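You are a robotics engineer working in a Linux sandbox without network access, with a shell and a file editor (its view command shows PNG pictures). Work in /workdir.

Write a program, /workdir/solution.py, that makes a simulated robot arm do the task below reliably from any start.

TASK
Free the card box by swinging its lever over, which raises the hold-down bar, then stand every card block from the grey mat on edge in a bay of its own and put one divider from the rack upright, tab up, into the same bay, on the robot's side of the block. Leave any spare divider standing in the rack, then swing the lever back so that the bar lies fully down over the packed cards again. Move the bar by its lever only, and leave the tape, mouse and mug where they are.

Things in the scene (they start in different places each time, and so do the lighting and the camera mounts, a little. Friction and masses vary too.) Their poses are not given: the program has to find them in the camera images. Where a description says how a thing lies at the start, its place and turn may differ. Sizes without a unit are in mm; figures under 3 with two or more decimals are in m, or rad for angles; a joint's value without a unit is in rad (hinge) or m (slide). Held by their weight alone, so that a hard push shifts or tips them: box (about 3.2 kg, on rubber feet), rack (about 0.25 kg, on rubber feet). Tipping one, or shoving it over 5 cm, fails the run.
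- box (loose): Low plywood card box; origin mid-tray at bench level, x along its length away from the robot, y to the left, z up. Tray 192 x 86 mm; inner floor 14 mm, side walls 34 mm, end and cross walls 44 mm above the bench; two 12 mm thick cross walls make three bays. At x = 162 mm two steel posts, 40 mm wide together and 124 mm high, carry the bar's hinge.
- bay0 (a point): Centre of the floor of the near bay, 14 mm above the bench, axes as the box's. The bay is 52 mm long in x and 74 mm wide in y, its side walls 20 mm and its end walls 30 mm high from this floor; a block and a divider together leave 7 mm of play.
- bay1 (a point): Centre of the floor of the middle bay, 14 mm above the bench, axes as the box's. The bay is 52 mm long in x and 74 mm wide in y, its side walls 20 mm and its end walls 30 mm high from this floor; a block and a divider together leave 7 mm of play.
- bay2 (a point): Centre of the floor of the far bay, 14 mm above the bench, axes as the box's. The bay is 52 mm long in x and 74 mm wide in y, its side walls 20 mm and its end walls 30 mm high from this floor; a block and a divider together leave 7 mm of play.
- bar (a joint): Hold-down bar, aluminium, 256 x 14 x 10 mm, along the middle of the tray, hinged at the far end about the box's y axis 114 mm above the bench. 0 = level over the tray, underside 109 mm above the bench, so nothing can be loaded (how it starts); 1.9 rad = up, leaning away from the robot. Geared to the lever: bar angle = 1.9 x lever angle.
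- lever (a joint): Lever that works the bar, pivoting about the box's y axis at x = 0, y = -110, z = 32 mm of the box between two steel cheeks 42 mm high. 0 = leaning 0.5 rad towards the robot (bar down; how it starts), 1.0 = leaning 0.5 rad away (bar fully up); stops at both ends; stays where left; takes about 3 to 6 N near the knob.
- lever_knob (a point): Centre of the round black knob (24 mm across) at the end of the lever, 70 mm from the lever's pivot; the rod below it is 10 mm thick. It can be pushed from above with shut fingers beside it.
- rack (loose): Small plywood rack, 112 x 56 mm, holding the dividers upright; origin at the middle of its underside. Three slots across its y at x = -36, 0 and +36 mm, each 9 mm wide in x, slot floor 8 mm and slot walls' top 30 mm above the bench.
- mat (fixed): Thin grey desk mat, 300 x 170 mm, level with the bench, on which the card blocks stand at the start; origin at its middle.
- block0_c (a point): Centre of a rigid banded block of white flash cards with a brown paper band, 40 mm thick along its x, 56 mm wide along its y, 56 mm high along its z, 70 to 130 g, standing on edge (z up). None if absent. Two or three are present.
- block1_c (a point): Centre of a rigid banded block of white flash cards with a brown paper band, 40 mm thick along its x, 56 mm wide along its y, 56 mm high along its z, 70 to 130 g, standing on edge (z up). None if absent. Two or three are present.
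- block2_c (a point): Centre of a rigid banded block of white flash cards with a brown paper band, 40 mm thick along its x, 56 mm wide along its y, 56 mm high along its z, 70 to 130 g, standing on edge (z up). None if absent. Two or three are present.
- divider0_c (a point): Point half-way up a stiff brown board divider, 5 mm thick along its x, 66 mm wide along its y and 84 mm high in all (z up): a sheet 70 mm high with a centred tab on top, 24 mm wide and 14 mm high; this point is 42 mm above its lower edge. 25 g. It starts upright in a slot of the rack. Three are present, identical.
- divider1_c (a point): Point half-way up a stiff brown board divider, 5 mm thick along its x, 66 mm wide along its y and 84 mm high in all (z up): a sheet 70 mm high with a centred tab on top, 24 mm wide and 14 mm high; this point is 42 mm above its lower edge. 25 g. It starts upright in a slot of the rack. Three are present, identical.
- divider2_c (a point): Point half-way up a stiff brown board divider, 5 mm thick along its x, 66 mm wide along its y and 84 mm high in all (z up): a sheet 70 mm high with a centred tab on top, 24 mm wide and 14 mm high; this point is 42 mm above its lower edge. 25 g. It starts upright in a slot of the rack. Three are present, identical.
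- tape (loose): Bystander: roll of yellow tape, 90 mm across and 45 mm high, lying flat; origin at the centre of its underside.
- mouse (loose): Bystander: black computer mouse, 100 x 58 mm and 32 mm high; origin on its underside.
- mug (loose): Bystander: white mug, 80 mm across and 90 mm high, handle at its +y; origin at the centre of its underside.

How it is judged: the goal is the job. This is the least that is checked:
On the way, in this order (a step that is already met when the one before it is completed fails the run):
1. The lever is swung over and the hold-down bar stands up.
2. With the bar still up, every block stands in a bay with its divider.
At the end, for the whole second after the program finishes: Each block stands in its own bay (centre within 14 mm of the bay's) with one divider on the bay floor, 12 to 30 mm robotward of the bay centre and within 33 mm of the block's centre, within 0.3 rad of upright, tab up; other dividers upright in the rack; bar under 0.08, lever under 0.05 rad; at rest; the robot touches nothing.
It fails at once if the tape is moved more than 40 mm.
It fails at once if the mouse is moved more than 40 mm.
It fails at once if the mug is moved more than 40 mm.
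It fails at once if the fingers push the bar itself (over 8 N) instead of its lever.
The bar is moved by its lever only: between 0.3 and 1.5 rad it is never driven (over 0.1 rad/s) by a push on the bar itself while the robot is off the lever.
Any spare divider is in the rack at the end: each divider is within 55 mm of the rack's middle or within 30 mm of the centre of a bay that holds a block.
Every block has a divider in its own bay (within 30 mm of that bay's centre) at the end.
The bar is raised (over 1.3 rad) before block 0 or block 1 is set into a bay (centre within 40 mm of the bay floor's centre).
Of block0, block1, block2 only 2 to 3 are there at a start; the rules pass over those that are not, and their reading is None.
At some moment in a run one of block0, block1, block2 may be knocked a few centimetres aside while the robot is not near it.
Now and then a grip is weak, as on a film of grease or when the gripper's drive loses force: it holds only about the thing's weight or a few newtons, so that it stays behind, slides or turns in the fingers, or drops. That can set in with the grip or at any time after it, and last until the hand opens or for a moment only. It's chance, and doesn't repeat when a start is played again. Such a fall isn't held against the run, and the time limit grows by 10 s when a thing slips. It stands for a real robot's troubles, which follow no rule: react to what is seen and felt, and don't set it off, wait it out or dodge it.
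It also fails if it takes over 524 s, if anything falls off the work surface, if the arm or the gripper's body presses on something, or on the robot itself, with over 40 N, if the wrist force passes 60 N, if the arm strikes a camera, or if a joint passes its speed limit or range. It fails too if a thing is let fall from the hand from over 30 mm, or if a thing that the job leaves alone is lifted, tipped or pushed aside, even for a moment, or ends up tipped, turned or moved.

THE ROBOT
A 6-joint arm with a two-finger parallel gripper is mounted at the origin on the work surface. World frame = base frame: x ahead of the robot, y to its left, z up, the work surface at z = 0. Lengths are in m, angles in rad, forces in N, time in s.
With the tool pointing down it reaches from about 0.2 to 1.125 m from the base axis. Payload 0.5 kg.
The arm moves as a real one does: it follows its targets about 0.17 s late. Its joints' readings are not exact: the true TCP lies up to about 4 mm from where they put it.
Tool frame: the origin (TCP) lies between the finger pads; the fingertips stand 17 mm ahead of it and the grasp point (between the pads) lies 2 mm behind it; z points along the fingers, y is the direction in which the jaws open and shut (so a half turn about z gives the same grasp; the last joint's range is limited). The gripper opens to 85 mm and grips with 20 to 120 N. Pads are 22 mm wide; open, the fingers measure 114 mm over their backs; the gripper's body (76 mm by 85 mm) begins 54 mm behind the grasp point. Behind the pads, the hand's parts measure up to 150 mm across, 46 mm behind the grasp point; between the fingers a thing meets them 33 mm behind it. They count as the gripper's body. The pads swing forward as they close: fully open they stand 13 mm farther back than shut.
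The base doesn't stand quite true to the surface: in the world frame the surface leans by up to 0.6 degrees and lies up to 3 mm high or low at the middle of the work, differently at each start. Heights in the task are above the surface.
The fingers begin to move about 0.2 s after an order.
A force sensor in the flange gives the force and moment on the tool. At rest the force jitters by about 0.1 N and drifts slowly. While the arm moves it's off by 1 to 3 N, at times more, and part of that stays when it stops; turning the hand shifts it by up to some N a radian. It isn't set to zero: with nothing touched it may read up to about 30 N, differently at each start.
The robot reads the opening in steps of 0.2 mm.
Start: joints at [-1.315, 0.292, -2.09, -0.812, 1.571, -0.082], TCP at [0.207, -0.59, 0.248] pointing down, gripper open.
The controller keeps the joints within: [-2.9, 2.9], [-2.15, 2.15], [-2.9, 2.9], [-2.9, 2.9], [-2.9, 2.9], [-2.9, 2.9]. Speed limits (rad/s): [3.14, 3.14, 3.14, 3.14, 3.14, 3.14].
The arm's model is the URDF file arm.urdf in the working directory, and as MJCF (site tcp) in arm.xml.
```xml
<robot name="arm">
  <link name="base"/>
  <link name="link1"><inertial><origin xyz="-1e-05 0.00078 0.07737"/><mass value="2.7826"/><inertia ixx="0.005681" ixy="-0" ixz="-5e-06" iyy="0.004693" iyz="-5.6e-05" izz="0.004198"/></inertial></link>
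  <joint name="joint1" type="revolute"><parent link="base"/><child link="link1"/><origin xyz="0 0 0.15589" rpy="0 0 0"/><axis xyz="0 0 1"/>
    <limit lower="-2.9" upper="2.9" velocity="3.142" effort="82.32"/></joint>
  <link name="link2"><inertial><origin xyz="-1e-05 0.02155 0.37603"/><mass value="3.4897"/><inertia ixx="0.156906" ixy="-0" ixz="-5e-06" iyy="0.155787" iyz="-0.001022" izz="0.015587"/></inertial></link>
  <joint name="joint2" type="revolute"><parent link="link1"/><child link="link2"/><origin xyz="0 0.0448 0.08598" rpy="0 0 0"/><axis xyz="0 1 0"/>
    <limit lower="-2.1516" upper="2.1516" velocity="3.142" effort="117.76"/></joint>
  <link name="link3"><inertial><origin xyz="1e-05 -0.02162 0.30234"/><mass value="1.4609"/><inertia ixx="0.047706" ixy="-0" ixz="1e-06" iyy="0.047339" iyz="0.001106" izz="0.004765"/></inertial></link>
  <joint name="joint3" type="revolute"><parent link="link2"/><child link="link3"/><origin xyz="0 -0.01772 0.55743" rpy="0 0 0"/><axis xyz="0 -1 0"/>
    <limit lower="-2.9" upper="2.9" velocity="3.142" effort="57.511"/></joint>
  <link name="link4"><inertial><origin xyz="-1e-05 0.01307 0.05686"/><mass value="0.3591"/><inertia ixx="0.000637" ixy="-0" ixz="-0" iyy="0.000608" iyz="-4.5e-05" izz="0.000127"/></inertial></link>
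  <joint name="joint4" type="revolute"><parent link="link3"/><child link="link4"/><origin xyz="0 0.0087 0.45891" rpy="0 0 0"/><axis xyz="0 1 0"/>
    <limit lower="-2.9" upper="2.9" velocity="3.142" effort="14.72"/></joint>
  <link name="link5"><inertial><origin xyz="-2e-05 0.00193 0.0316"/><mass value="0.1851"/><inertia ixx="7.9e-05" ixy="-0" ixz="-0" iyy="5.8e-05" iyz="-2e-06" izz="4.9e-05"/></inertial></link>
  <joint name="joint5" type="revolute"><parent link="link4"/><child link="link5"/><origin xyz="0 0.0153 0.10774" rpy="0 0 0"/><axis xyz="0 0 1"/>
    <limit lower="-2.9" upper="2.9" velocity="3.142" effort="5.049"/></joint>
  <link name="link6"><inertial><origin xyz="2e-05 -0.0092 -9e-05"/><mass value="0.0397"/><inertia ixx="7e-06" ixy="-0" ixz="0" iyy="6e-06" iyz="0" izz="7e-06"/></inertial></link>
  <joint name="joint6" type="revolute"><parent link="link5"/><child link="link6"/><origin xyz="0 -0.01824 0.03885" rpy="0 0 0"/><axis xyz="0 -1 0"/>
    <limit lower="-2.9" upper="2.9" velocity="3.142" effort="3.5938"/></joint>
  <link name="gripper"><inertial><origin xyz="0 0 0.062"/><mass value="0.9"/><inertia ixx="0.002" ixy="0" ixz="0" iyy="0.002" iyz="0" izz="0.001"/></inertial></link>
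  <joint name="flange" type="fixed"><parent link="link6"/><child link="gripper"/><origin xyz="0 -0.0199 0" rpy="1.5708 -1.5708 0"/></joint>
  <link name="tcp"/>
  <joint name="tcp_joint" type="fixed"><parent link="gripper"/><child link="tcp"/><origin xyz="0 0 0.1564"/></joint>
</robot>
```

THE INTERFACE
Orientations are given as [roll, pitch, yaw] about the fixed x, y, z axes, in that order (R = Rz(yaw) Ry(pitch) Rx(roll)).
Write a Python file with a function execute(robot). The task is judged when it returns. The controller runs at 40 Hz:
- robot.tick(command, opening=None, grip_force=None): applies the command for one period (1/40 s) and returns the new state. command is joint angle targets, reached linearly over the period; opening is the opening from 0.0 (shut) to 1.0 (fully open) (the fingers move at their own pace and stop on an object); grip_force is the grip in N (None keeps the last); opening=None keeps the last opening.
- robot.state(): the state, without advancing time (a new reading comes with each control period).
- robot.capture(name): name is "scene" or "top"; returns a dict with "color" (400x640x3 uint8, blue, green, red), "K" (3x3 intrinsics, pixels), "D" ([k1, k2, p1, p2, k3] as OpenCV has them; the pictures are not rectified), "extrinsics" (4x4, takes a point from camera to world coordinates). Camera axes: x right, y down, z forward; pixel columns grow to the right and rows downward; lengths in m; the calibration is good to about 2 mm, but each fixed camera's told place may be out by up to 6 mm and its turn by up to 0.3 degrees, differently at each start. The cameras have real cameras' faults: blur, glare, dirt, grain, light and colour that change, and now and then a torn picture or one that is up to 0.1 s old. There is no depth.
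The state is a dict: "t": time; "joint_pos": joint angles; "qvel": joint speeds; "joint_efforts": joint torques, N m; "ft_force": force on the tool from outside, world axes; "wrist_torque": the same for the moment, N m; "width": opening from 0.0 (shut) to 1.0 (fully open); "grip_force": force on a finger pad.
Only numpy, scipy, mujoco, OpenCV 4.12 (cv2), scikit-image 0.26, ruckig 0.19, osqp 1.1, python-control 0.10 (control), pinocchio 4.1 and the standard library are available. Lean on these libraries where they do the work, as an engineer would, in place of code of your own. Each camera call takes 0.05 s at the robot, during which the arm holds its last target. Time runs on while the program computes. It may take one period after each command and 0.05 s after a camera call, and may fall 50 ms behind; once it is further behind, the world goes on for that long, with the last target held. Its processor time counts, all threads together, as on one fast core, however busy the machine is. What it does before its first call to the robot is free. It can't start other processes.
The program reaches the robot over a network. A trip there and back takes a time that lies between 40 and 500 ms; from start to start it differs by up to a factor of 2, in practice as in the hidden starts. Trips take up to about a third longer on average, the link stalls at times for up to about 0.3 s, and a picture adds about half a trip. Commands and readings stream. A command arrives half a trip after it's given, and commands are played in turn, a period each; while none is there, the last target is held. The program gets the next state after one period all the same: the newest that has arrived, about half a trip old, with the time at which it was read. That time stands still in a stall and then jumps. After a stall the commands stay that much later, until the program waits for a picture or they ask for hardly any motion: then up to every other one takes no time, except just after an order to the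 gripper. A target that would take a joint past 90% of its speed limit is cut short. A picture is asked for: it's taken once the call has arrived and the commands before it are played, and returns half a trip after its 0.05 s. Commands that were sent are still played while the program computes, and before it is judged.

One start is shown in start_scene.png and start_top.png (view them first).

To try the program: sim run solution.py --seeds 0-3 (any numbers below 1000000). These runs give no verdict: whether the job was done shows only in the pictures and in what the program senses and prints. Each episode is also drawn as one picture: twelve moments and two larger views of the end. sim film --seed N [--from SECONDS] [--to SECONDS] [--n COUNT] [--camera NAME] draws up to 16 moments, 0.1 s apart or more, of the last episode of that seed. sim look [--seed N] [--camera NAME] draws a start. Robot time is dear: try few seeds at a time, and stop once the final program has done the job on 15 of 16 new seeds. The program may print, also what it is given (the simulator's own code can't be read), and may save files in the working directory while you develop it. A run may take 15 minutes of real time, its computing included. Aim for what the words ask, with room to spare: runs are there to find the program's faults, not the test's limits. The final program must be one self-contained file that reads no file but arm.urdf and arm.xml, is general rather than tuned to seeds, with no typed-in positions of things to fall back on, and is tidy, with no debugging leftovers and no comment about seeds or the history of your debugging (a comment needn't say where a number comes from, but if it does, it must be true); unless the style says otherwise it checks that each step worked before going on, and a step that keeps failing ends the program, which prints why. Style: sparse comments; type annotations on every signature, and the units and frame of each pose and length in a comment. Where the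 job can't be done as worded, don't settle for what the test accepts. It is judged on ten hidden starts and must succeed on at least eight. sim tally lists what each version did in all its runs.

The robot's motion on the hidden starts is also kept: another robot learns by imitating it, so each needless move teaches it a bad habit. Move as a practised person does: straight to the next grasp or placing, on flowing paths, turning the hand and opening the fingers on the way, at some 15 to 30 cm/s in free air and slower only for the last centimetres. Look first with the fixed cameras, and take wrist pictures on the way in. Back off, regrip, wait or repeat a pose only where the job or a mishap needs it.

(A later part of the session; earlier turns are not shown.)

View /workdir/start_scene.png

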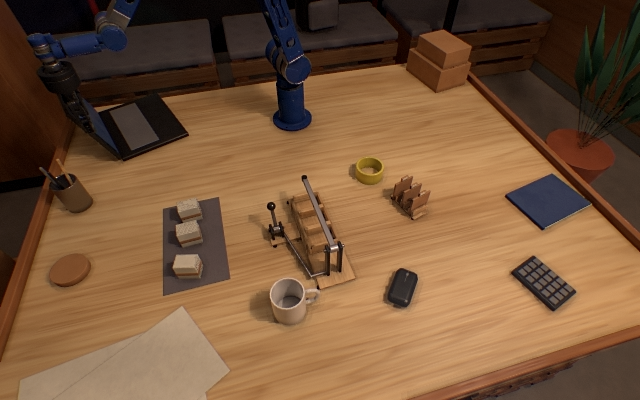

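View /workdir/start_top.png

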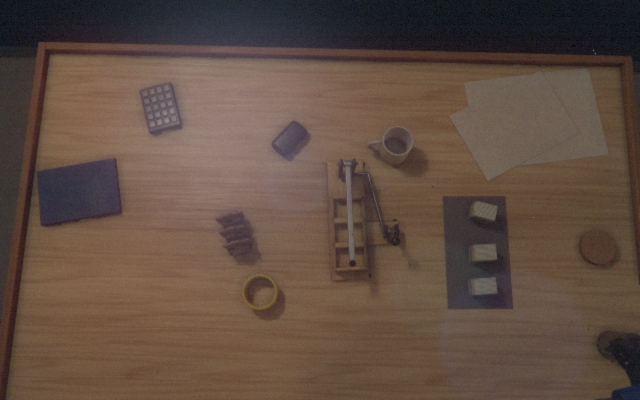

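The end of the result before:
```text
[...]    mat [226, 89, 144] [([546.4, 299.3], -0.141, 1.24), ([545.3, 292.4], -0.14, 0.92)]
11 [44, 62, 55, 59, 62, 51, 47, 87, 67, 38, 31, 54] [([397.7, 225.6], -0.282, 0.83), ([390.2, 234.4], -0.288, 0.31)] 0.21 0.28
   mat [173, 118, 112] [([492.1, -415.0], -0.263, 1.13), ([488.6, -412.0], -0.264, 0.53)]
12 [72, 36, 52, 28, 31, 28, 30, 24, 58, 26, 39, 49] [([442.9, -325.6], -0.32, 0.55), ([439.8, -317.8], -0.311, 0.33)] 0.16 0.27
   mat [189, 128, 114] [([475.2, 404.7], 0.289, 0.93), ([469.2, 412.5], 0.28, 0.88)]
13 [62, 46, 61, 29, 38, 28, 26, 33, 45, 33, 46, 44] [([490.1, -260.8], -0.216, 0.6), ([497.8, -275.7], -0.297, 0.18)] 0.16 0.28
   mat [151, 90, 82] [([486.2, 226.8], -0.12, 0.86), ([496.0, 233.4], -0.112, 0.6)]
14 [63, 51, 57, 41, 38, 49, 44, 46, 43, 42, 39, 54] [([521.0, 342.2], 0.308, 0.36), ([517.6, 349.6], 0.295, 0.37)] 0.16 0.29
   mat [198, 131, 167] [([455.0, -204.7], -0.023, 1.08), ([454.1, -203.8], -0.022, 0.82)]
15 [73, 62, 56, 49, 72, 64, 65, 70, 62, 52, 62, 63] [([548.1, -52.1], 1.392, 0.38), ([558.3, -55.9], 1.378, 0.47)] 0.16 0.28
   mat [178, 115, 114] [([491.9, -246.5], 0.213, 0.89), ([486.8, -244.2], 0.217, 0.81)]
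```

```bash
cd /workdir/dev; cat >> common.py <<'E'
def crop(shot,view,items,centre,half=30,zoom=7,draw=True,blockers=()):
    from vis import outline,placed
    u,v=np.rint(view.project(np.asarray(centre))).astype(int)
    im=np.pad(shot['color'],((200,200),(200,200),(0,0)))[v-half+200:v+half+200,u-half+200:u+half+200]
    im=np.clip(im*(130/max(im.mean(),1)),0,255).astype(np.uint8)
    im=cv2.resize(im,None,fx=zoom,fy=zoom,interpolation=cv2.INTER_CUBIC)
    if draw:
      for parts,fr in items:
        P,_=outline(placed(parts,fr),view.eye,blockers)
        for p in view.project(P).reshape(-1,2)[::2]:
            cv2.circle(im,tuple(int(a) for a in (p-[u-half,v-half]+.5)*zoom),1,(0,255,0),-1)
    return im
def sheet(ims,n,path='/tmp/m.png'):
    ims=list(ims)+[ims[0]*0]*(-len(ims)%n)
    cv2.imwrite(path,np.vstack([np.hstack(ims[i:i+n]) for i in range(0,len(ims),n)]))
E
cat > t3.py <<'E'
from common import *
from vis import *
M=RACK+[p for x in SLOT_X for p in placed(DIVIDER,pose((x,0,.05)))]
res=pickle.load(open('rack.pkl','rb')); ims=[]
for i in (3,7,9,10,11,12,14,2):
    d=load(i)
    for k,n in enumerate(('scene','top')):
        ims.append(crop(d[n][0],View(d[n][0]),[(M,res[i][k])],apply(res[i][k],[0,0,.04]),32,7,draw=i in(10,14,2)))
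sheet(ims,4)
E
python t3.py
```

View /tmp/m.png

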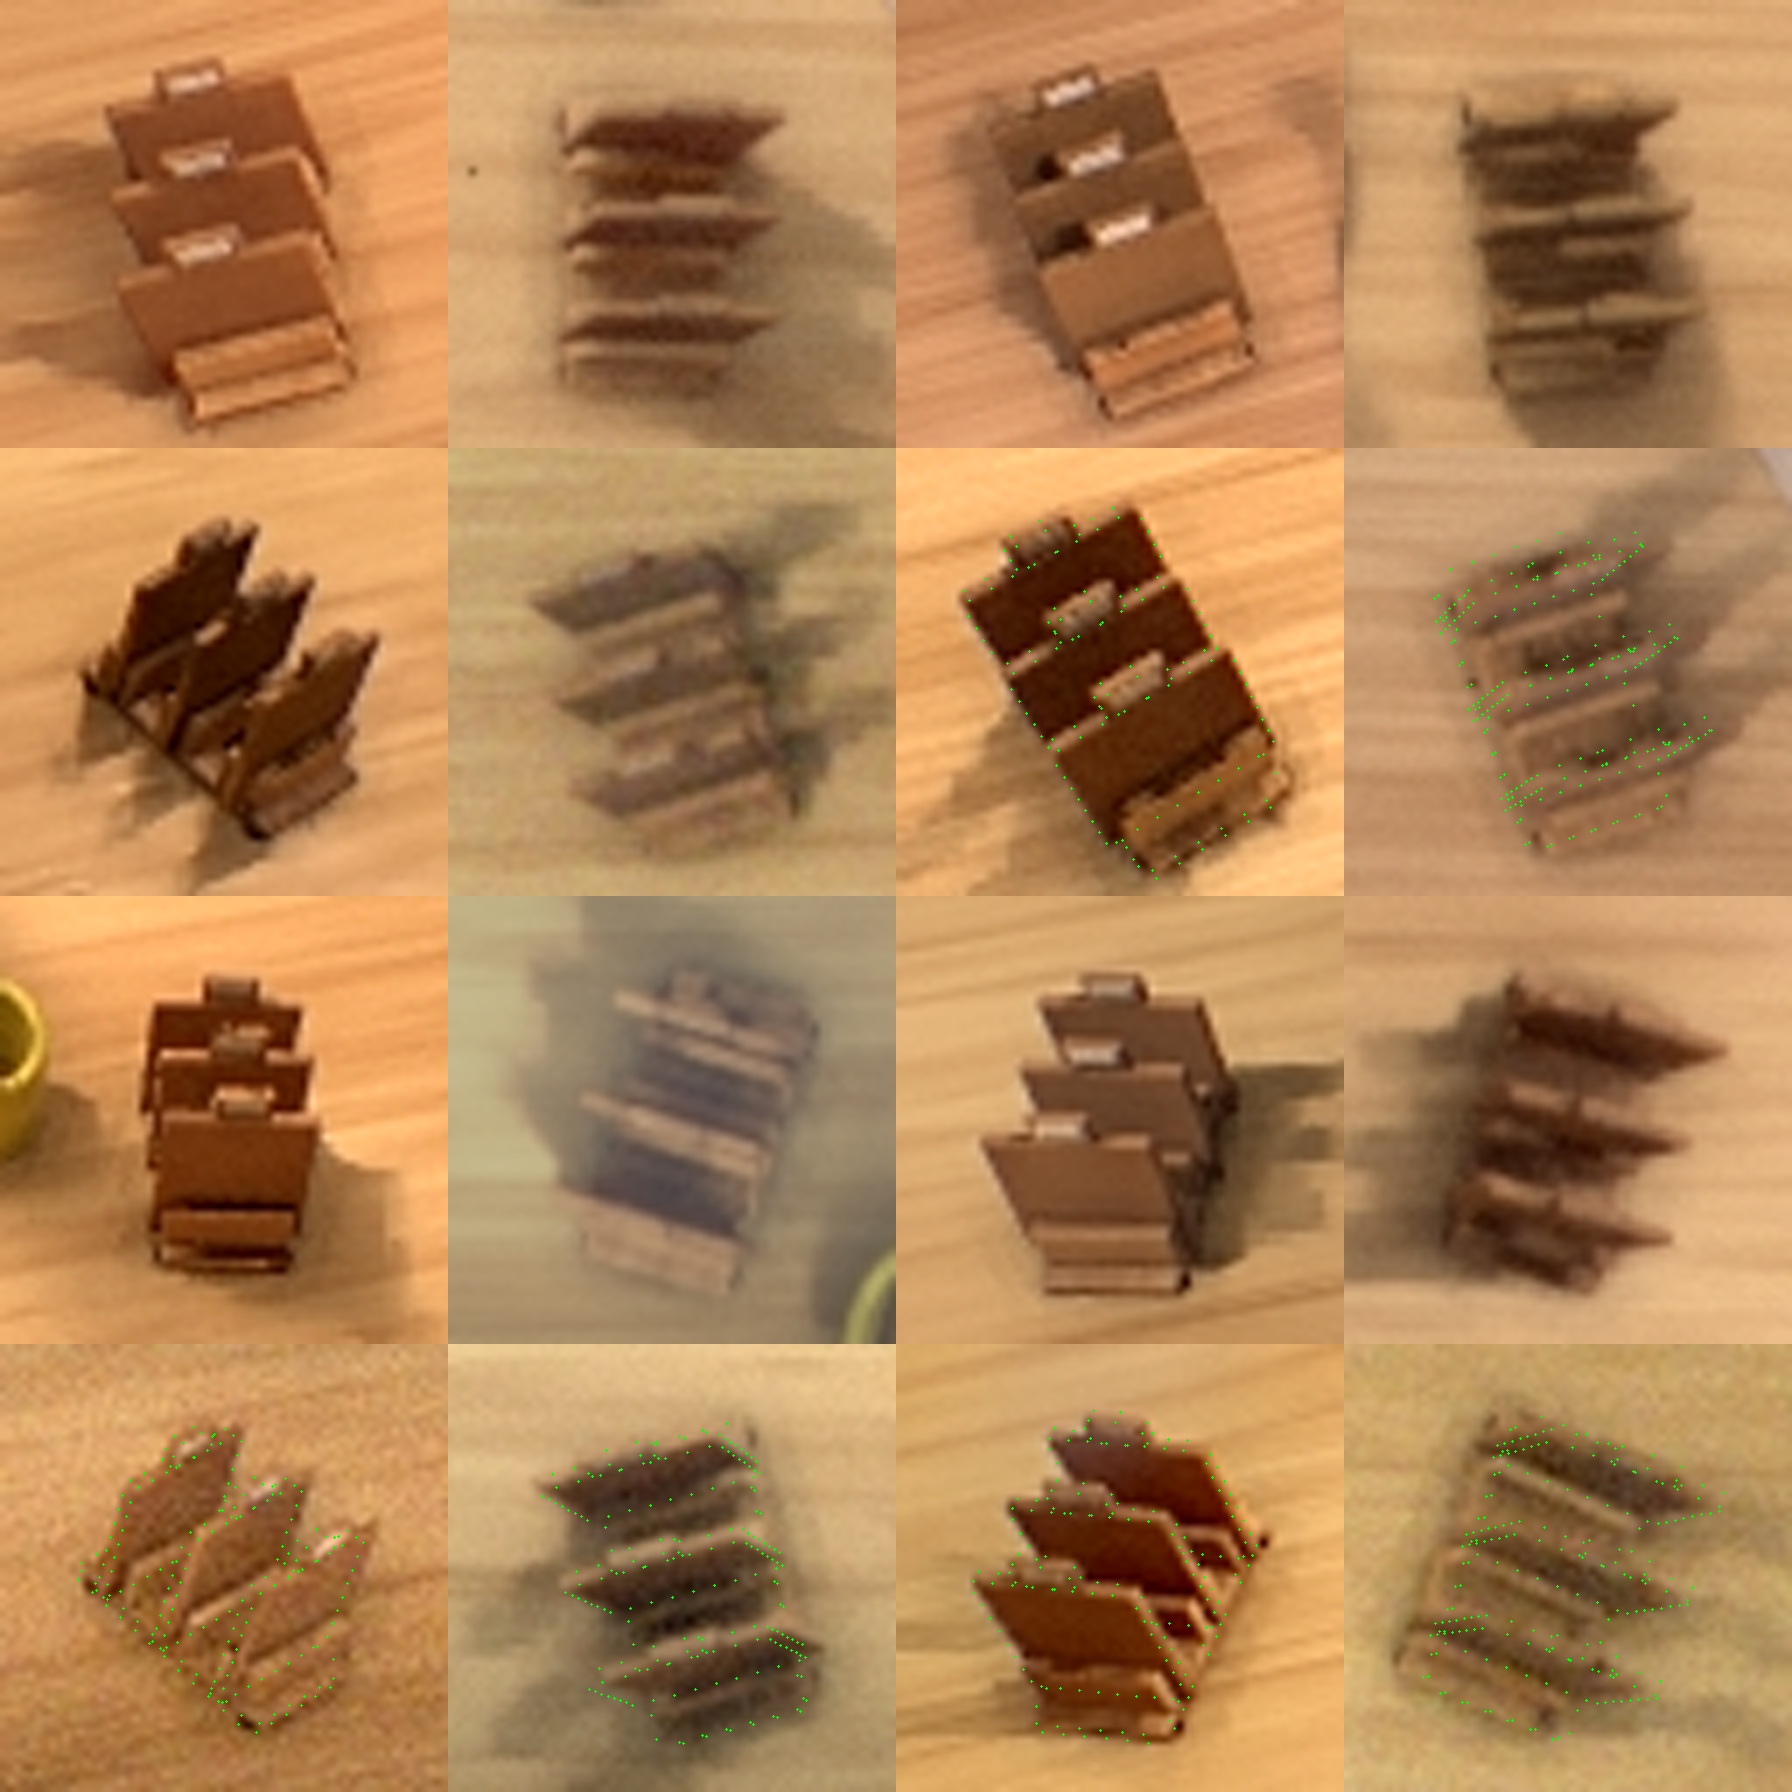

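```bash
cd /workdir/dev; python - <<'E'
s=open('vis.py').read()
s=s.replace('''        *(cuboid((154, 170), y, (10, 124)) for y in ((-20, -12), (12, 20)))]''','''        *(cuboid((152, 172), y, (9, 124)) for y in ((-20, -13), (13, 20))),
        *(cuboid((-15, 15), y, (9, 42)) for y in ((-128, -121), (-99, -92))),
        cuboid((-120, 200), (-48, 48), (2, 9), weight=0.5),
        cuboid((-30, 30), (-134, -48), (2, 9), weight=0.5)]''')
s=s.replace('''RACK = [cuboid((-56, 56), (-28, 28), (2, 8))]''','''RACK = [cuboid((-56, 56), (-28, 28), (2, 8)),
        *(cuboid((x + side - 2.5, x + side + 2.5), (-28, 28), (8, 30)) for x in (-36, 0, 36) for side in (-7, 7))]''')
s=s.replace('''    def __init__(self, shot: dict[str, Any]) -> None:''','''    def __init__(self, shot: dict[str, Any], frame: Array | None = None) -> None:''')
s=s.replace('''np.asarray(shot["extrinsics"], float)
        self.eye = self.frame[:3, 3]  # m, world
''','''np.asarray(shot["extrinsics"], float) if frame is None else frame
''')
s=s.replace('''    def project(self''','''    @property
    def eye(self) -> Array:
        return self.frame[:3, 3]

    def project(self''')
s=s.replace('''

@dataclass
class Fit:''','''
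    def peaks(self) -> tuple[Array, Array]:
        """For each piece, the offset in pixels of the picture's edge beside it, and a weight."""
        near = self.response[:, self.middle - 6:self.middle + 7]
        index, rows = near.argmax(1), np.arange(len(near))
        inner = np.clip(index, 1, 11)
        left, top, right = (near[rows, inner + k] for k in (-1, 0, 1))
        offset = (inner - 6 + np.clip(0.5 * (right - left) / (abs(2 * top - left - right) + 1e-6), -1, 1)) * self.STEP
        return offset, self.weight * np.minimum(top, 1.0) * (index == inner)


@dataclass
class Fit:''')
s+='''

def align(views: Sequence[View], things: Sequence[tuple[Sequence[Part], Sequence[Array]]],
          blockers: Sequence[Part]) -> tuple[Array, list[Array]]:
    """Bundle adjustment of the cameras on things resting on the bench, each with a fitted pose per view.

    Re-expresses the views in the bench frame; returns that frame's pose in the world and the things' poses in it.
    """
    def lever_arm(offset: Array) -> Array:
        out = np.eye(6)
        out[:3, 3:] = np.cross(np.eye(3), offset).T
        return out

    first = [frames[0] for _, frames in things]
    size = 6 * len(views) + 3 + 3 * len(things)
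    bench = np.zeros((6, size))
    bench[2:5, 6 * len(views):6 * len(views) + 3] = np.eye(3)
    prior = np.array(([3.0 * MM] * 3 + [0.0025] * 3) * len(views) + [2.0 * MM, 0.005, 0.005] + [1.0] * 3 * len(things))
    rows, offsets, weights = [], [], []
    for t, (parts, frames) in enumerate(things):
        for v, (view, frame) in enumerate(zip(views, frames)):
            motion = lever_arm(frame[:3, 3] - first[0][:3, 3]) @ bench
            motion[:, 6 * v:6 * v + 6] -= lever_arm(frame[:3, 3] - view.eye)
            motion[[0, 1, 5], size - 3 * (len(things) - t) + np.arange(3)] += 1
            start = np.array([*(frame - first[t])[:3, 3], 0, 0, heading(frame) - heading(first[t])])
            edges = EdgeScore(view, parts, frame, blockers, 2)
            offset, weight = edges.peaks()
            rows.append(edges.jacobian @ motion)
            offsets.append(offset + edges.jacobian @ start)
            weights.append(weight)
    rows, offsets, weights = np.vstack(rows), np.concatenate(offsets), np.concatenate(weights)
    trust = weights
    for _ in range(8):
        weighted = rows.T * trust / 0.7 ** 2
        solution = np.linalg.solve(weighted @ rows + np.diag(prior ** -2), weighted @ offsets)
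        trust = weights / (1 + ((rows @ solution - offsets) / 0.4) ** 2)
    middle = pose(first[0][:3, 3])
    to_world = nudged(middle, bench @ solution) @ np.linalg.inv(middle)
    for v, view in enumerate(views):
        view.frame = np.linalg.inv(to_world) @ nudged(view.frame, solution[6 * v:6 * v + 6])
    align.dbg=solution,np.sqrt(np.average((rows @ solution - offsets)**2,weights=trust))
    shifts = solution[-3 * len(things):].reshape(-1, 3)
    return to_world, [nudged(frame, np.array([x, y, 0, 0, 0, turn])) for frame, (x, y, turn) in zip(first, shifts)]


BOX_LINES = {117: [(-85, y, 150, y) for y in (-7, 7)],
             44: [(x, -35, x, 35) for x in (-93, -38, -26, 26, 38, 93)],
             34: [(-90, y, 90, y) for y in (-40, 40)]}
MAT_LINES = {0: [(x, -80, x, 80) for x in (-150, 150)] + [(-145, y, 145, y) for y in (-85, 85)]}


def locate(views: Sequence[View], parts: Sequence[Part], guesses: Sequence[Array]) -> list[Fit]:
    """The best guess, fitted to each of the not yet aligned views on its own."""
    fits = [[fit([view], parts, guess, flat(6 * MM, 0.02)) for view in views] for guess in guesses]
    best = [max(column, key=lambda f: f.quality) for column in zip(*fits)]
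    lead = max(fits, key=lambda row: sum(f.quality for f in row))
    return lead
'''
open('vis.py','w').write(s)
E
cat > t4.py <<'E'
from common import *
from vis import *
import time
np.set_printoptions(precision=1,suppress=True,linewidth=200)
res={}
for i in range(16):
  for k in (0,1):
    d=load(i); V=[View(d[n][k]) for n in ('scene','top')]
    M=TRAY+moving_parts(0)
    b=locate(V,M,search(V,BOX_LINES,np.arange(-0.7,0.71,0.035),3))
    m=locate(V,MAT,search(V,MAT_LINES,np.arange(-0.7,0.71,0.035),3))
    W,(B,MT)=align(V,[(M,[f.frame for f in b]),(MAT,[f.frame for f in m])],[])
    s=align.dbg[0]*1e3
    print(i,s[:6],s[6:12],s[12:15],round(align.dbg[1],2),(W@B)[:3,3]*1e3,[(fit([v],M,B,flat(.002,.01)).frame-B)[:2,3]*1e3 for v in V],[(fit([v],MAT,MT,flat(.002,.01)).frame-MT)[:2,3]*1e3 for v in V])
    res[i,k]=([v.frame for v in V],W,B,MT)
pickle.dump(res,open('al.pkl','wb'))
E
export OMP_NUM_THREADS=1; python t4.py | sed 's/array//g'
```

```text
0 [ 1.8  0.8 -4.6 -1.9 -3.4 -0.5] [-1.8 -0.8 -0.5 -0.4  1.8 -0.1] [2.3 5.1 1.1] 0.24 [502.3  58.9   2.2] [([ 0.7, -0.1]), ([0., 0.])] [([0., 0.]), ([0., 0.])]
0 [ 1.8  0.8 -4.5 -1.9 -3.4 -0.5] [-1.8 -0.8 -0.5 -0.4  1.8 -0.1] [2.2 5.3 1.2] 0.24 [502.2  59.    2.2] [([ 0.7, -0.1]), ([0., 0.])] [([0., 0.]), ([0., 0.])]
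1 [-0.1  4.5 -1.3  0.6  0.3  1.3] [ 0.1 -4.5  2.8 -2.4 -1.  -4. ] [-0.6  0.1 -0.9] 0.33 [496.5  61.6  -0.6] [([-1.4, -0.4]), ([4. , 1.3])] [([5.1, 0.3]), ([0., 0.])]
1 [ 0.3  4.8 -1.6  0.2 -0.1  1.3] [-0.3 -4.8  3.2 -2.4 -0.6 -4.2] [-0.7  1.  -0.8] 0.33 [497.4  61.6  -0.7] [([-1.2, -0.6]), ([2.5, 1.1])] [([6.9, 0.1]), ([0., 0.])]
2 [ 2.3 -0.7  1.6 -2.  -0.4 -0.9] [-2.3  0.7 -2.1  1.3  2.1  1.1] [0.2 4.2 0.1] 0.25 [552.7 102.3   0.2] [([0., 0.]), ([ 0. , -0.2])] [([0., 0.]), ([0., 0.])]
2 [ 2.2 -0.8  1.5 -2.  -0.3 -0.9] [-2.2  0.8 -2.1  1.3  2.1  1.1] [ 0.3  4.5 -0.4] 0.24 [552.7 102.2   0.3] [([0., 0.]), ([0., 0.])] [([0., 0.]), ([0., 0.])]
3 [ 0.1 -1.1  2.5 -0.6  1.9 -0.8] [-0.1  1.1 -0.9  0.9  0.3  1.4] [-0.7  1.3 -4.3] 0.27 [549.1  -3.7  -0.7] [([-0.9,  0.6]), ([0.6, 0. ])] [([0., 0.]), ([0., 0.])]
3 [ 0.2 -1.2  2.4 -0.5  1.9 -0.8] [-0.2  1.2 -0.8  0.9  0.3  1.4] [-0.7  1.4 -4.2] 0.27 [549.1  -3.7  -0.7] [([-0.9,  0.6]), ([0.6, 0. ])] [([0., 0.]), ([0., 0.])]
4 [ 0.9  1.4 -3.7 -0.7 -3.2 -2.1] [-0.9 -1.4  2.9 -0.2  0.4  1.2] [ 0.3 -0.1  4.7] 0.23 [543.3   2.3   0.3] [([0., 0.]), ([0., 0.])] [([0., 0.]), ([0., 0.])]
4 [ 0.9  1.4 -3.8 -0.7 -3.2 -2.2] [-0.9 -1.4  3.  -0.2  0.3  1.3] [ 0.4 -0.2  4.7] 0.23 [543.4   2.3   0.3] [([0., 0.]), ([0., 0.])] [([0., 0.]), ([0., 0.])]
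5 [-0.8  0.8 -2.1 -0.3 -1.  -2.5] [ 0.8 -0.8  3.6 -1.4 -1.1  2.2] [-0.7  5.   2. ] 0.25 [511.5  74.   -0.7] [([0., 0.]), ([0., 0.])] [([0., 0.]), ([0., 0.])]
5 [-0.8  0.7 -2.1 -0.3 -1.  -2.7] [ 0.8 -0.7  3.5 -1.4 -1.1  2.4] [-0.6  4.8  2. ] 0.25 [511.4  74.   -0.6] [([0., 0.]), ([0., 0.])] [([0., 0.]), ([0., 0.])]
6 [-1.1  0.1 -1.4 -0.8 -0.1 -1.7] [ 1.1 -0.1 -1.1  1.  -1.6  1.7] [ 1.1 -1.6  3.5] 0.25 [543.8   1.7   1.1] [([-0.8,  0.6]), ([0., 0.])] [([0., 0.]), ([0., 0.])]
6 [-1.1  0.1 -1.4 -0.8 -0.1 -1.6] [ 1.1 -0.1 -0.9  1.  -1.6  1.7] [ 1.  -1.5  3.8] 0.25 [543.7   1.7   1. ] [([-0.7,  0.6]), ([0., 0.])] [([0., 0.]), ([0., 0.])]
7 [ 1.4 -1.1 -1.8 -2.  -1.6  1.8] [-1.4  1.1  1.2  0.5  1.5 -1.4] [ 0.3  6.6 -0.9] 0.24 [542.1 -38.4   0.3] [([0., 0.]), ([ 0.6, -0.1])] [([0., 0.]), ([0., 0.])]
7 [ 1.4 -1.1 -1.8 -2.  -1.6  1.8] [-1.4  1.1  1.3  0.5  1.5 -1.3] [ 0.2  6.5 -1.1] 0.24 [542.1 -38.4   0.2] [([0., 0.]), ([ 0.6, -0.1])] [([0., 0.]), ([0., 0.])]
8 [-1.8 -0.1  2.4 -0.1  1.4 -0.4] [ 1.8  0.1 -1.5  1.6 -1.5  0.7] [-0.4 -4.4  2.8] 0.26 [503.4 120.4  -0.4] [([-0.2, -0.3]), ([0., 0.])] [([0., 0.]), ([0., 0.])]
8 [-1.8 -0.1  2.4 -0.1  1.4 -0.5] [ 1.8  0.1 -1.5  1.6 -1.5  0.8] [-0.4 -4.4  2.7] 0.26 [503.4 120.5  -0.4] [([-0.6, -0.2]), ([0., 0.])] [([0., 0.]), ([0., 0.])]
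9 [ 2.6  0.3  1.4 -0.6 -1.7 -0.8] [-2.6 -0.3  0.1  1.2  2.3  0.3] [-0.7 -2.   4.1] 0.24 [499.4  58.8  -0.7] [([ 0.1, -0.2]), ([0., 0.])] [([0., 0.]), ([0., 0.])]
9 [ 2.6  0.3  1.3 -0.6 -1.7 -0.8] [-2.6 -0.3  0.3  1.2  2.2  0.3] [-0.7 -1.8  4. ] 0.24 [499.4  58.7  -0.7] [([ 0.1, -0.3]), ([0., 0.])] [([0., 0.]), ([0., 0.])]
10 [-0.9 -0.8 -1.8 -1.5 -0.6  0.9] [ 0.9  0.8  0.9  0.8 -1.2 -0.4] [0.4 3.1 2.5] 0.23 [543.4  -8.4   0.4] [([0., 0.]), ([-0.6, -0. ])] [([0., 0.]), ([0., 0.])]
10 [-0.9 -0.8 -1.8 -1.5 -0.6  0.9] [ 0.9  0.8  0.9  0.8 -1.2 -0.4] [0.4 3.  2.4] 0.23 [543.3  -8.4   0.4] [([ 0.6, -0.1]), ([-0.6, -0. ])] [([0., 0.]), ([0., 0.])]
11 [-0.7  0.6  1.5  1.6  1.3 -0.2] [ 0.7 -0.6  0.7 -0.6 -0.5 -0.1] [-1.  -4.5 -2. ] 0.23 [524.4 -46.9  -1. ] [([0., 0.]), ([0., 0.])] [([0., 0.]), ([0., 0.])]
11 [-0.7  0.6  1.5  1.6  1.3 -0.2] [ 0.7 -0.6  0.4 -0.6 -0.5 -0. ] [-0.8 -4.6 -2.3] 0.23 [524.4 -46.8  -0.9] [([0., 0.]), ([0., 0.])] [([0., 0.]), ([0., 0.])]
12 [-0.3  0.5  3.   1.9  1.4 -1.3] [ 0.3 -0.5  1.2 -0.5 -0.1  1.1] [-1.9 -3.5 -0.8] 0.24 [475.9 136.3  -1.9] [([0., 0.]), ([0., 0.])] [([0., 0.]), ([0., 0.])]
12 [-0.2  0.5  3.   1.8  1.4 -1.3] [ 0.2 -0.5  1.2 -0.4 -0.1  1.1] [-1.9 -3.6 -0.9] 0.24 [475.8 136.4  -1.9] [([0., 0.]), ([0., 0.])] [([0., 0.]), ([0., 0.])]
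13 [ 2.2  1.5  0.2  0.4 -1.7 -0.2] [-2.2 -1.5 -2.1 -1.4  2.1 -0.9] [0.8 1.4 2.5] 0.29 [504.   93.7   0.8] [([0., 0.]), ([0., 0.])] [([-0.1, -0.8]), ([0.1, 0.5])]
13 [ 2.1  1.5  0.   0.4 -1.6 -0.1] [-2.1 -1.5 -2.  -1.4  2.1 -0.9] [0.9 1.6 2. ] 0.29 [504.2  93.7   0.9] [([0., 0.]), ([ 0.6, -0.1])] [([-0.1, -0.8]), ([0.1, 0.4])]
14 [ 0.2  0.7  1.4  0.3  0.8 -0.3] [-0.2 -0.7 -0.9  0.5  0.3 -0.2] [-0.2 -3.4 -1.4] 0.23 [498.9  69.4  -0.2] [([0., 0.]), ([0., 0.])] [([0., 0.]), ([0., 0.])]
14 [ 0.1  0.7  1.3  0.3  0.8 -0.2] [-0.1 -0.7 -0.8  0.5  0.2 -0.3] [-0.2 -3.5 -1.2] 0.24 [499.   69.3  -0.3] [([0., 0.]), ([0., 0.])] [([0., 0.]), ([0., 0.])]
15 [ 0.4  0.8  2.8 -0.5  1.2  1. ] [-0.4 -0.8  1.2 -0.9 -0.1 -1.5] [-1.8  5.7  0.3] 0.24 [508.8  -8.6  -1.8] [([0., 0.]), ([0.2, 0. ])] [([0., 0.]), ([0., 0.])]
15 [ 0.4  0.8  2.8 -0.4  1.2  1. ] [-0.4 -0.8  1.2 -0.9 -0.1 -1.5] [-1.8  5.6  0.3] 0.24 [508.8  -8.6  -1.8] [([0., 0.]), ([0.1, 0. ])] [([0., 0.]), ([0., 0.])]
```

```bash
cd /workdir/dev; python - <<'E'
s=open('vis.py').read()
a=s.index('    STEP = 0.25'); b=s.index('    def __init__(self, view')
s=s[:a]+'    STEP = 0.125  # pixels\n\n'+s[b:]
a=s.index('        self.middle = int('); b=s.index('    def __call__')
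s=s[:a]+'''        count = int(2 * reach) + 1
        offsets = np.arange(-count, count + 1) / 2
        profile = view.sample(pixels[:, :, None] + normal[:, None, None] * offsets[:, None]).mean(1)
        change = cv2.resize(profile[:, 2:] - profile[:, :-2], None, fx=4, fy=1, interpolation=cv2.INTER_CUBIC)
        self.response = np.log1p(np.einsum("ijk,ijk->ij", change, change) / view.contrast ** 2) / 2
        self.middle = (self.response.shape[1] - 1) / 2

'''+s[b:]
a=s.index('        near = self.response'); b=s.index('\n\n@dataclass\nclass Fit')
s=s[:a]+'''        near = self.response[:, int(self.middle) - 11:int(self.middle) + 13]
        index = near.argmax(1)
        return (index - 11.5) * self.STEP, self.weight * np.minimum(near.max(1), 1.0) * (index % 23 > 0)
'''+s[b:]
s=s.replace('''    def sample(self, pixels: Array, smooth: bool = False)''','''    def sample(self, pixels: Array)''').replace("cv2.INTER_CUBIC if smooth else cv2.INTER_LINEAR","cv2.INTER_CUBIC")
s=s.replace('''+ 1.0)

    @property''','''+ 1.0)
        steps = np.linalg.norm(self.log[2::2, ::2] - self.log[:-2:2, ::2], axis=-1)
        self.contrast = float(np.percentile(steps, 85)) / 2  # of a clear edge, per pixel

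    @property''')
s=s.replace("norm = xx + yy + 0.06 ** 2","norm = xx + yy + view.contrast ** 2")
a=s.index('def locate')
s=s[:a]+'''def locate(views: Sequence[View], parts: Sequence[Part], guesses: Sequence[Array]) -> list[Fit]:
    """The best guess, fitted to each of the not yet aligned views on its own."""
    fits = [[fit([view], parts, guess, flat(7 * MM, 0.02), draws=3000) for view in views] for guess in guesses]
    return max(fits, key=lambda row: sum(f.quality for f in row))
'''
open('vis.py','w').write(s)
E
sed -i 's/for k in (0,1)/for k in (0,)/; s/print(i,s/print(i,[round(v.contrast,3) for v in V],[round(f.quality,2) for f in b+m],s/' t4.py
cat > t2.py <<'E'
from common import *
from vis import *
import time
al=pickle.load(open('al.pkl','rb'))
lines={78:[(x+d,-33,x+d,33) for x in (-36,0,36) for d in (-2.5,2.5)],30:[(x+d,-25,x+d,25) for x in (-36,0,36) for d in (-9.5,9.5)],8:[(x,-25,x,25) for x in (-56,56)]}
M=RACK+[p for x in SLOT_X for p in placed(DIVIDER,pose((x,0,.05)))]
res={}
for i in range(16):
    d=load(i); V=[View(d[n][0],f) for n,f in zip(('scene','top'),al[i,0][0])]
    t=time.process_time()
    c=search(V,lines,np.arange(-1.5,1.6,0.1),16); t1=time.process_time()
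    F=[fit(V,M,f,flat(.005,.05)) for f in c]
    b=max(F,key=lambda f:f.quality)
    print(i,[round(100*f.quality) for f in F],[(np.round(f.frame[:2,3]*1e3,1).tolist(),round(heading(f.frame),3),round(f.quality,2)) for f in [b]+[fit([v],M,b.frame,flat(.003,.03)) for v in V]],round(t1-t,2),round(time.process_time()-t1,2))
    res[i]=b.frame
pickle.dump(res,open('rack.pkl','wb'))
E
export OMP_NUM_THREADS=1; python t4.py | sed 's/array//g'; python t2.py
```

```text
0 [0.115, 0.038] [0.61, 0.52, 0.79, 1.36] [ 1.7  0.8 -4.6 -1.9 -3.4 -0.4] [-1.7 -0.8 -0.6 -0.4  1.8 -0.2] [2.3 5.4 0.8] 0.25 [502.3  59.    2.3] [([0.6, 0. ]), ([-0. ,  0.1])] [([-0.5,  0.1]), ([0., 0.])]
1 [0.084, 0.045] [0.57, 0.52, 0.96, 1.1] [-2.2  3.2  0.7  1.1  0.  -1. ] [ 2.2 -3.2  1.9 -2.2 -1.9 -0.4] [-1.1  0.5  4.7] 0.25 [491.1  62.5  -1.1] [([0.3, 0. ]), ([-0.1, -0. ])] [([-0. ,  0.4]), ([-0. ,  0.1])]
2 [0.091, 0.052] [0.71, 0.58, 1.01, 1.29] [ 2.2 -0.7  1.5 -2.  -0.3 -1. ] [-2.2  0.7 -2.1  1.3  2.1  1.1] [ 0.2  4.5 -0.1] 0.25 [552.7 102.2   0.2] [([ 0., -0.]), ([ 0.3, -0.1])] [([-0.,  0.]), ([-0.,  0.])]
3 [0.091, 0.045] [0.6, 0.78, 0.6, 0.97] [ 0.1 -1.2  2.5 -0.5  1.9 -0.7] [-0.1  1.2 -1.   0.9  0.3  1.4] [-0.7  1.3 -4.4] 0.27 [549.   -3.7  -0.7] [([-1. ,  0.3]), ([0.7, 0.2])] [([-0.,  0.]), ([-0. ,  0.1])]
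4 [0.092, 0.045] [0.87, 0.71, 0.97, 1.28] [ 1.   1.5 -3.7 -0.7 -3.2 -2.1] [-1.  -1.5  3.  -0.1  0.4  1.2] [ 0.3 -0.   4.6] 0.24 [543.3   2.3   0.3] [([ 0.3, -0.1]), ([-0.6,  0.1])] [([ 0., -0.]), ([-0.,  0.])]
5 [0.139, 0.038] [0.58, 0.68, 0.75, 1.17] [-0.9  0.8 -2.  -0.2 -1.1 -2.7] [ 0.9 -0.8  3.6 -1.3 -1.   2.4] [-0.7  4.4  2.3] 0.25 [511.6  74.   -0.7] [([-0.1,  0.3]), ([0.2, 0. ])] [([-0. , -0.2]), ([-0. , -0.1])]
6 [0.104, 0.066] [0.72, 0.64, 0.69, 0.71] [-1.2  0.1 -1.4 -0.8 -0.2 -1.6] [ 1.2 -0.1 -1.3  1.  -1.6  1.7] [ 1.2 -1.5  4. ] 0.26 [543.9   1.7   1.2] [([-0.7,  0.1]), ([-0.1, -0.1])] [([-0.,  0.]), ([-0., -0.])]
7 [0.08, 0.043] [0.64, 0.71, 1.01, 1.22] [ 1.4 -1.1 -1.9 -2.  -1.6  1.8] [-1.4  1.1  1.1  0.5  1.5 -1.4] [ 0.3  6.5 -1.2] 0.24 [542.1 -38.4   0.3] [([0.3, 0.1]), ([ 0.8, -0.1])] [([0.1, 0.1]), ([-0.,  0.])]
8 [0.094, 0.053] [0.51, 0.64, 0.82, 0.88] [-1.8 -0.   2.3 -0.2  1.4 -0.7] [ 1.8  0.  -1.5  1.8 -1.6  1. ] [-0.4 -4.9  2.8] 0.26 [503.5 120.7  -0.4] [([ 0.1, -0.5]), ([-0. , -0.1])] [([ 0.3, -0.1]), ([-0.1,  0. ])]
9 [0.102, 0.045] [0.59, 0.52, 1.07, 1.19] [ 2.7  0.5  1.5 -0.8 -1.6 -1. ] [-2.7 -0.5  0.1  1.4  2.3  0.4] [-0.7 -2.3  4. ] 0.25 [499.3  59.   -0.7] [([ 0.1, -0.2]), ([0.1, 0. ])] [([-0.,  0.]), ([0., 0.])]
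10 [0.091, 0.042] [0.77, 0.59, 1.18, 1.37] [-0.9 -0.8 -1.9 -1.5 -0.6  0.9] [ 0.9  0.8  0.9  0.8 -1.2 -0.4] [0.4 2.8 2.3] 0.24 [543.4  -8.4   0.4] [([ 0.4, -0.1]), ([-0.7, -0.2])] [([-0., -0.]), ([ 0., -0.])]
11 [0.105, 0.031] [0.83, 0.55, 0.99, 1.1] [-0.6  0.5  1.6  1.6  1.2 -0.2] [ 0.6 -0.5  1.  -0.6 -0.5 -0. ] [-1.1 -4.7 -1.7] 0.24 [524.3 -46.8  -1.2] [([ 0., -0.]), ([ 0.1, -0. ])] [([0. , 0.2]), ([ 0.1, -0. ])]
12 [0.078, 0.045] [0.49, 0.71, 0.97, 1.25] [-0.2  0.5  3.1  1.8  1.5 -1.4] [ 0.2 -0.5  1.2 -0.4 -0.1  1.2] [-1.9 -3.5 -0.7] 0.26 [475.8 136.4  -2. ] [([-0.2,  0.1]), ([-0.2, -0.2])] [([-0., -0.]), ([0., 0.])]
13 [0.096, 0.051] [0.72, 0.56, 0.79, 0.87] [ 2.1  1.5  0.   0.4 -1.7 -0.2] [-2.1 -1.5 -2.  -1.4  2.1 -0.8] [0.9 1.2 2.4] 0.29 [504.2  93.7   0.9] [([ 0.5, -0.1]), ([0.3, 0.1])] [([-0.1, -0.7]), ([-0. ,  0.8])]
14 [0.125, 0.048] [0.4, 0.66, 0.82, 1.17] [ 0.2  0.8  1.5  0.3  0.9 -0.3] [-0.2 -0.8 -1.   0.6  0.3 -0.1] [-0.2 -3.7 -1.3] 0.24 [498.8  69.4  -0.2] [([ 0. , -0.1]), ([0.1, 0. ])] [([0.1, 0. ]), ([ 0. , -0.1])]
15 [0.076, 0.042] [0.66, 0.67, 0.94, 1.25] [ 0.4  0.8  2.7 -0.4  1.2  1.2] [-0.4 -0.8  1.3 -0.9 -0.1 -1.7] [-1.8  5.6  0.2] 0.24 [508.9  -8.6  -1.8] [([-0., -0.]), ([-0. , -0.1])] [([0.1, 0. ]), ([-0.,  0.])]
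0 [18, 9, 16, 42, 17, 17, 13, 16, 12, 12, 29, 16, 12, 6, 14, 17] [([427.1, -280.5], -0.017, 0.42), ([428.9, -280.5], -0.025, 0.68), ([426.9, -277.0], -0.002, 0.32)] 0.31 0.84
1 [31, 51, 38, 14, 10, 10, 2, 4, 20, 14, 8, 10, 28, 9, 6, 8] [([578.0, -246.8], 0.045, 0.51), ([578.8, -246.6], 0.04, 1.0), ([584.0, -241.6], 0.07, 0.17)] 0.27 0.8
2 [34, 14, 34, 14, 13, 11, 22, 12, 11, 24, 17, 11, 14, 13, 32, 14] [([427.4, -421.5], -0.41, 0.34), ([427.1, -421.8], -0.405, 0.57), ([425.4, -418.4], -0.407, 0.29)] 0.27 0.83
3 [43, 29, 26, 12, 12, 11, 15, 13, 17, 9, 16, 29, 18, 10, 8, 13] [([592.4, -313.4], -0.004, 0.43), ([591.8, -313.2], -0.029, 0.55), ([592.9, -318.7], 0.016, 0.36)] 0.27 0.8
4 [25, 24, 20, 17, 15, 20, 18, 19, 13, 24, 23, 11, 15, 10, 13, 15] [([550.9, 4.2], 1.398, 0.25), ([549.7, 4.5], 1.44, 0.21), ([551.0, 3.5], 1.392, 0.27)] 0.25 0.87
5 [13, 10, 13, 9, 18, 11, 15, 29, 9, 11, 13, 14, 12, 11, 9, 41] [([536.8, 217.4], -0.38, 0.41), ([536.6, 217.4], -0.386, 0.67), ([535.4, 213.5], -0.37, 0.25)] 0.24 0.81
6 [15, 19, 38, 16, 19, 14, 15, 20, 20, 22, 18, 19, 15, 8, 38, 16] [([580.4, 363.4], -0.033, 0.38), ([580.4, 363.6], -0.037, 0.57), ([580.7, 358.7], -0.027, 0.2)] 0.26 0.8
7 [15, 18, 23, 20, 22, 22, 19, 20, 22, 15, 12, 21, 21, 18, 19, 21] [([600.2, -92.6], 1.478, 0.23), ([601.6, -92.6], 1.486, 0.18), ([599.2, -92.4], 1.475, 0.26)] 0.26 0.81
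8 [11, 40, 24, 21, 11, 10, 11, 12, 15, 6, 15, 13, 19, 14, 7, 4] [([514.8, 286.8], -0.1, 0.4), ([515.6, 288.9], -0.117, 0.52), ([514.3, 285.1], -0.091, 0.32)] 0.27 0.62
9 [41, 41, 18, 18, 24, 12, 41, 17, 19, 28, 10, 11, 23, 25, 13, 12] [([565.1, 362.9], 0.299, 0.41), ([564.9, 363.1], 0.299, 0.53), ([565.5, 358.4], 0.279, 0.25)] 0.23 0.59
10 [20, 19, 16, 16, 16, 13, 17, 23, 23, 20, 10, 48, 9, 10, 21, 18] [([616.7, -317.6], 0.347, 0.48), ([618.0, -317.3], 0.346, 0.82), ([613.7, -310.0], 0.333, 0.31)] 0.23 0.59
11 [16, 22, 21, 21, 22, 22, 21, 14, 12, 17, 22, 19, 16, 19, 18, 48] [([390.2, 230.3], -0.304, 0.48), ([391.1, 229.9], -0.282, 0.72), ([388.9, 226.3], -0.304, 0.32)] 0.2 0.59
12 [16, 15, 10, 12, 9, 16, 13, 39, 15, 10, 13, 16, 11, 21, 13, 15] [([440.0, -322.2], -0.284, 0.39), ([438.4, -322.5], -0.286, 0.5), ([441.2, -320.0], -0.304, 0.31)] 0.22 0.53
13 [35, 15, 13, 14, 13, 19, 12, 11, 14, 16, 8, 10, 12, 25, 11, 11] [([497.7, -258.5], -0.271, 0.35), ([498.0, -258.6], -0.264, 0.53), ([496.3, -263.4], -0.252, 0.15)] 0.21 0.58
14 [26, 16, 26, 19, 7, 10, 17, 13, 17, 9, 22, 14, 17, 6, 18, 15] [([517.4, 350.7], 0.291, 0.26), ([517.8, 345.8], 0.3, 0.22), ([517.3, 350.9], 0.281, 0.33)] 0.25 0.56
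15 [24, 19, 25, 15, 24, 19, 23, 17, 24, 15, 44, 23, 13, 19, 18, 21] [([574.0, 199.3], -0.292, 0.44), ([573.0, 198.7], -0.326, 0.55), ([574.0, 199.3], -0.292, 0.31)] 0.22 0.55
```

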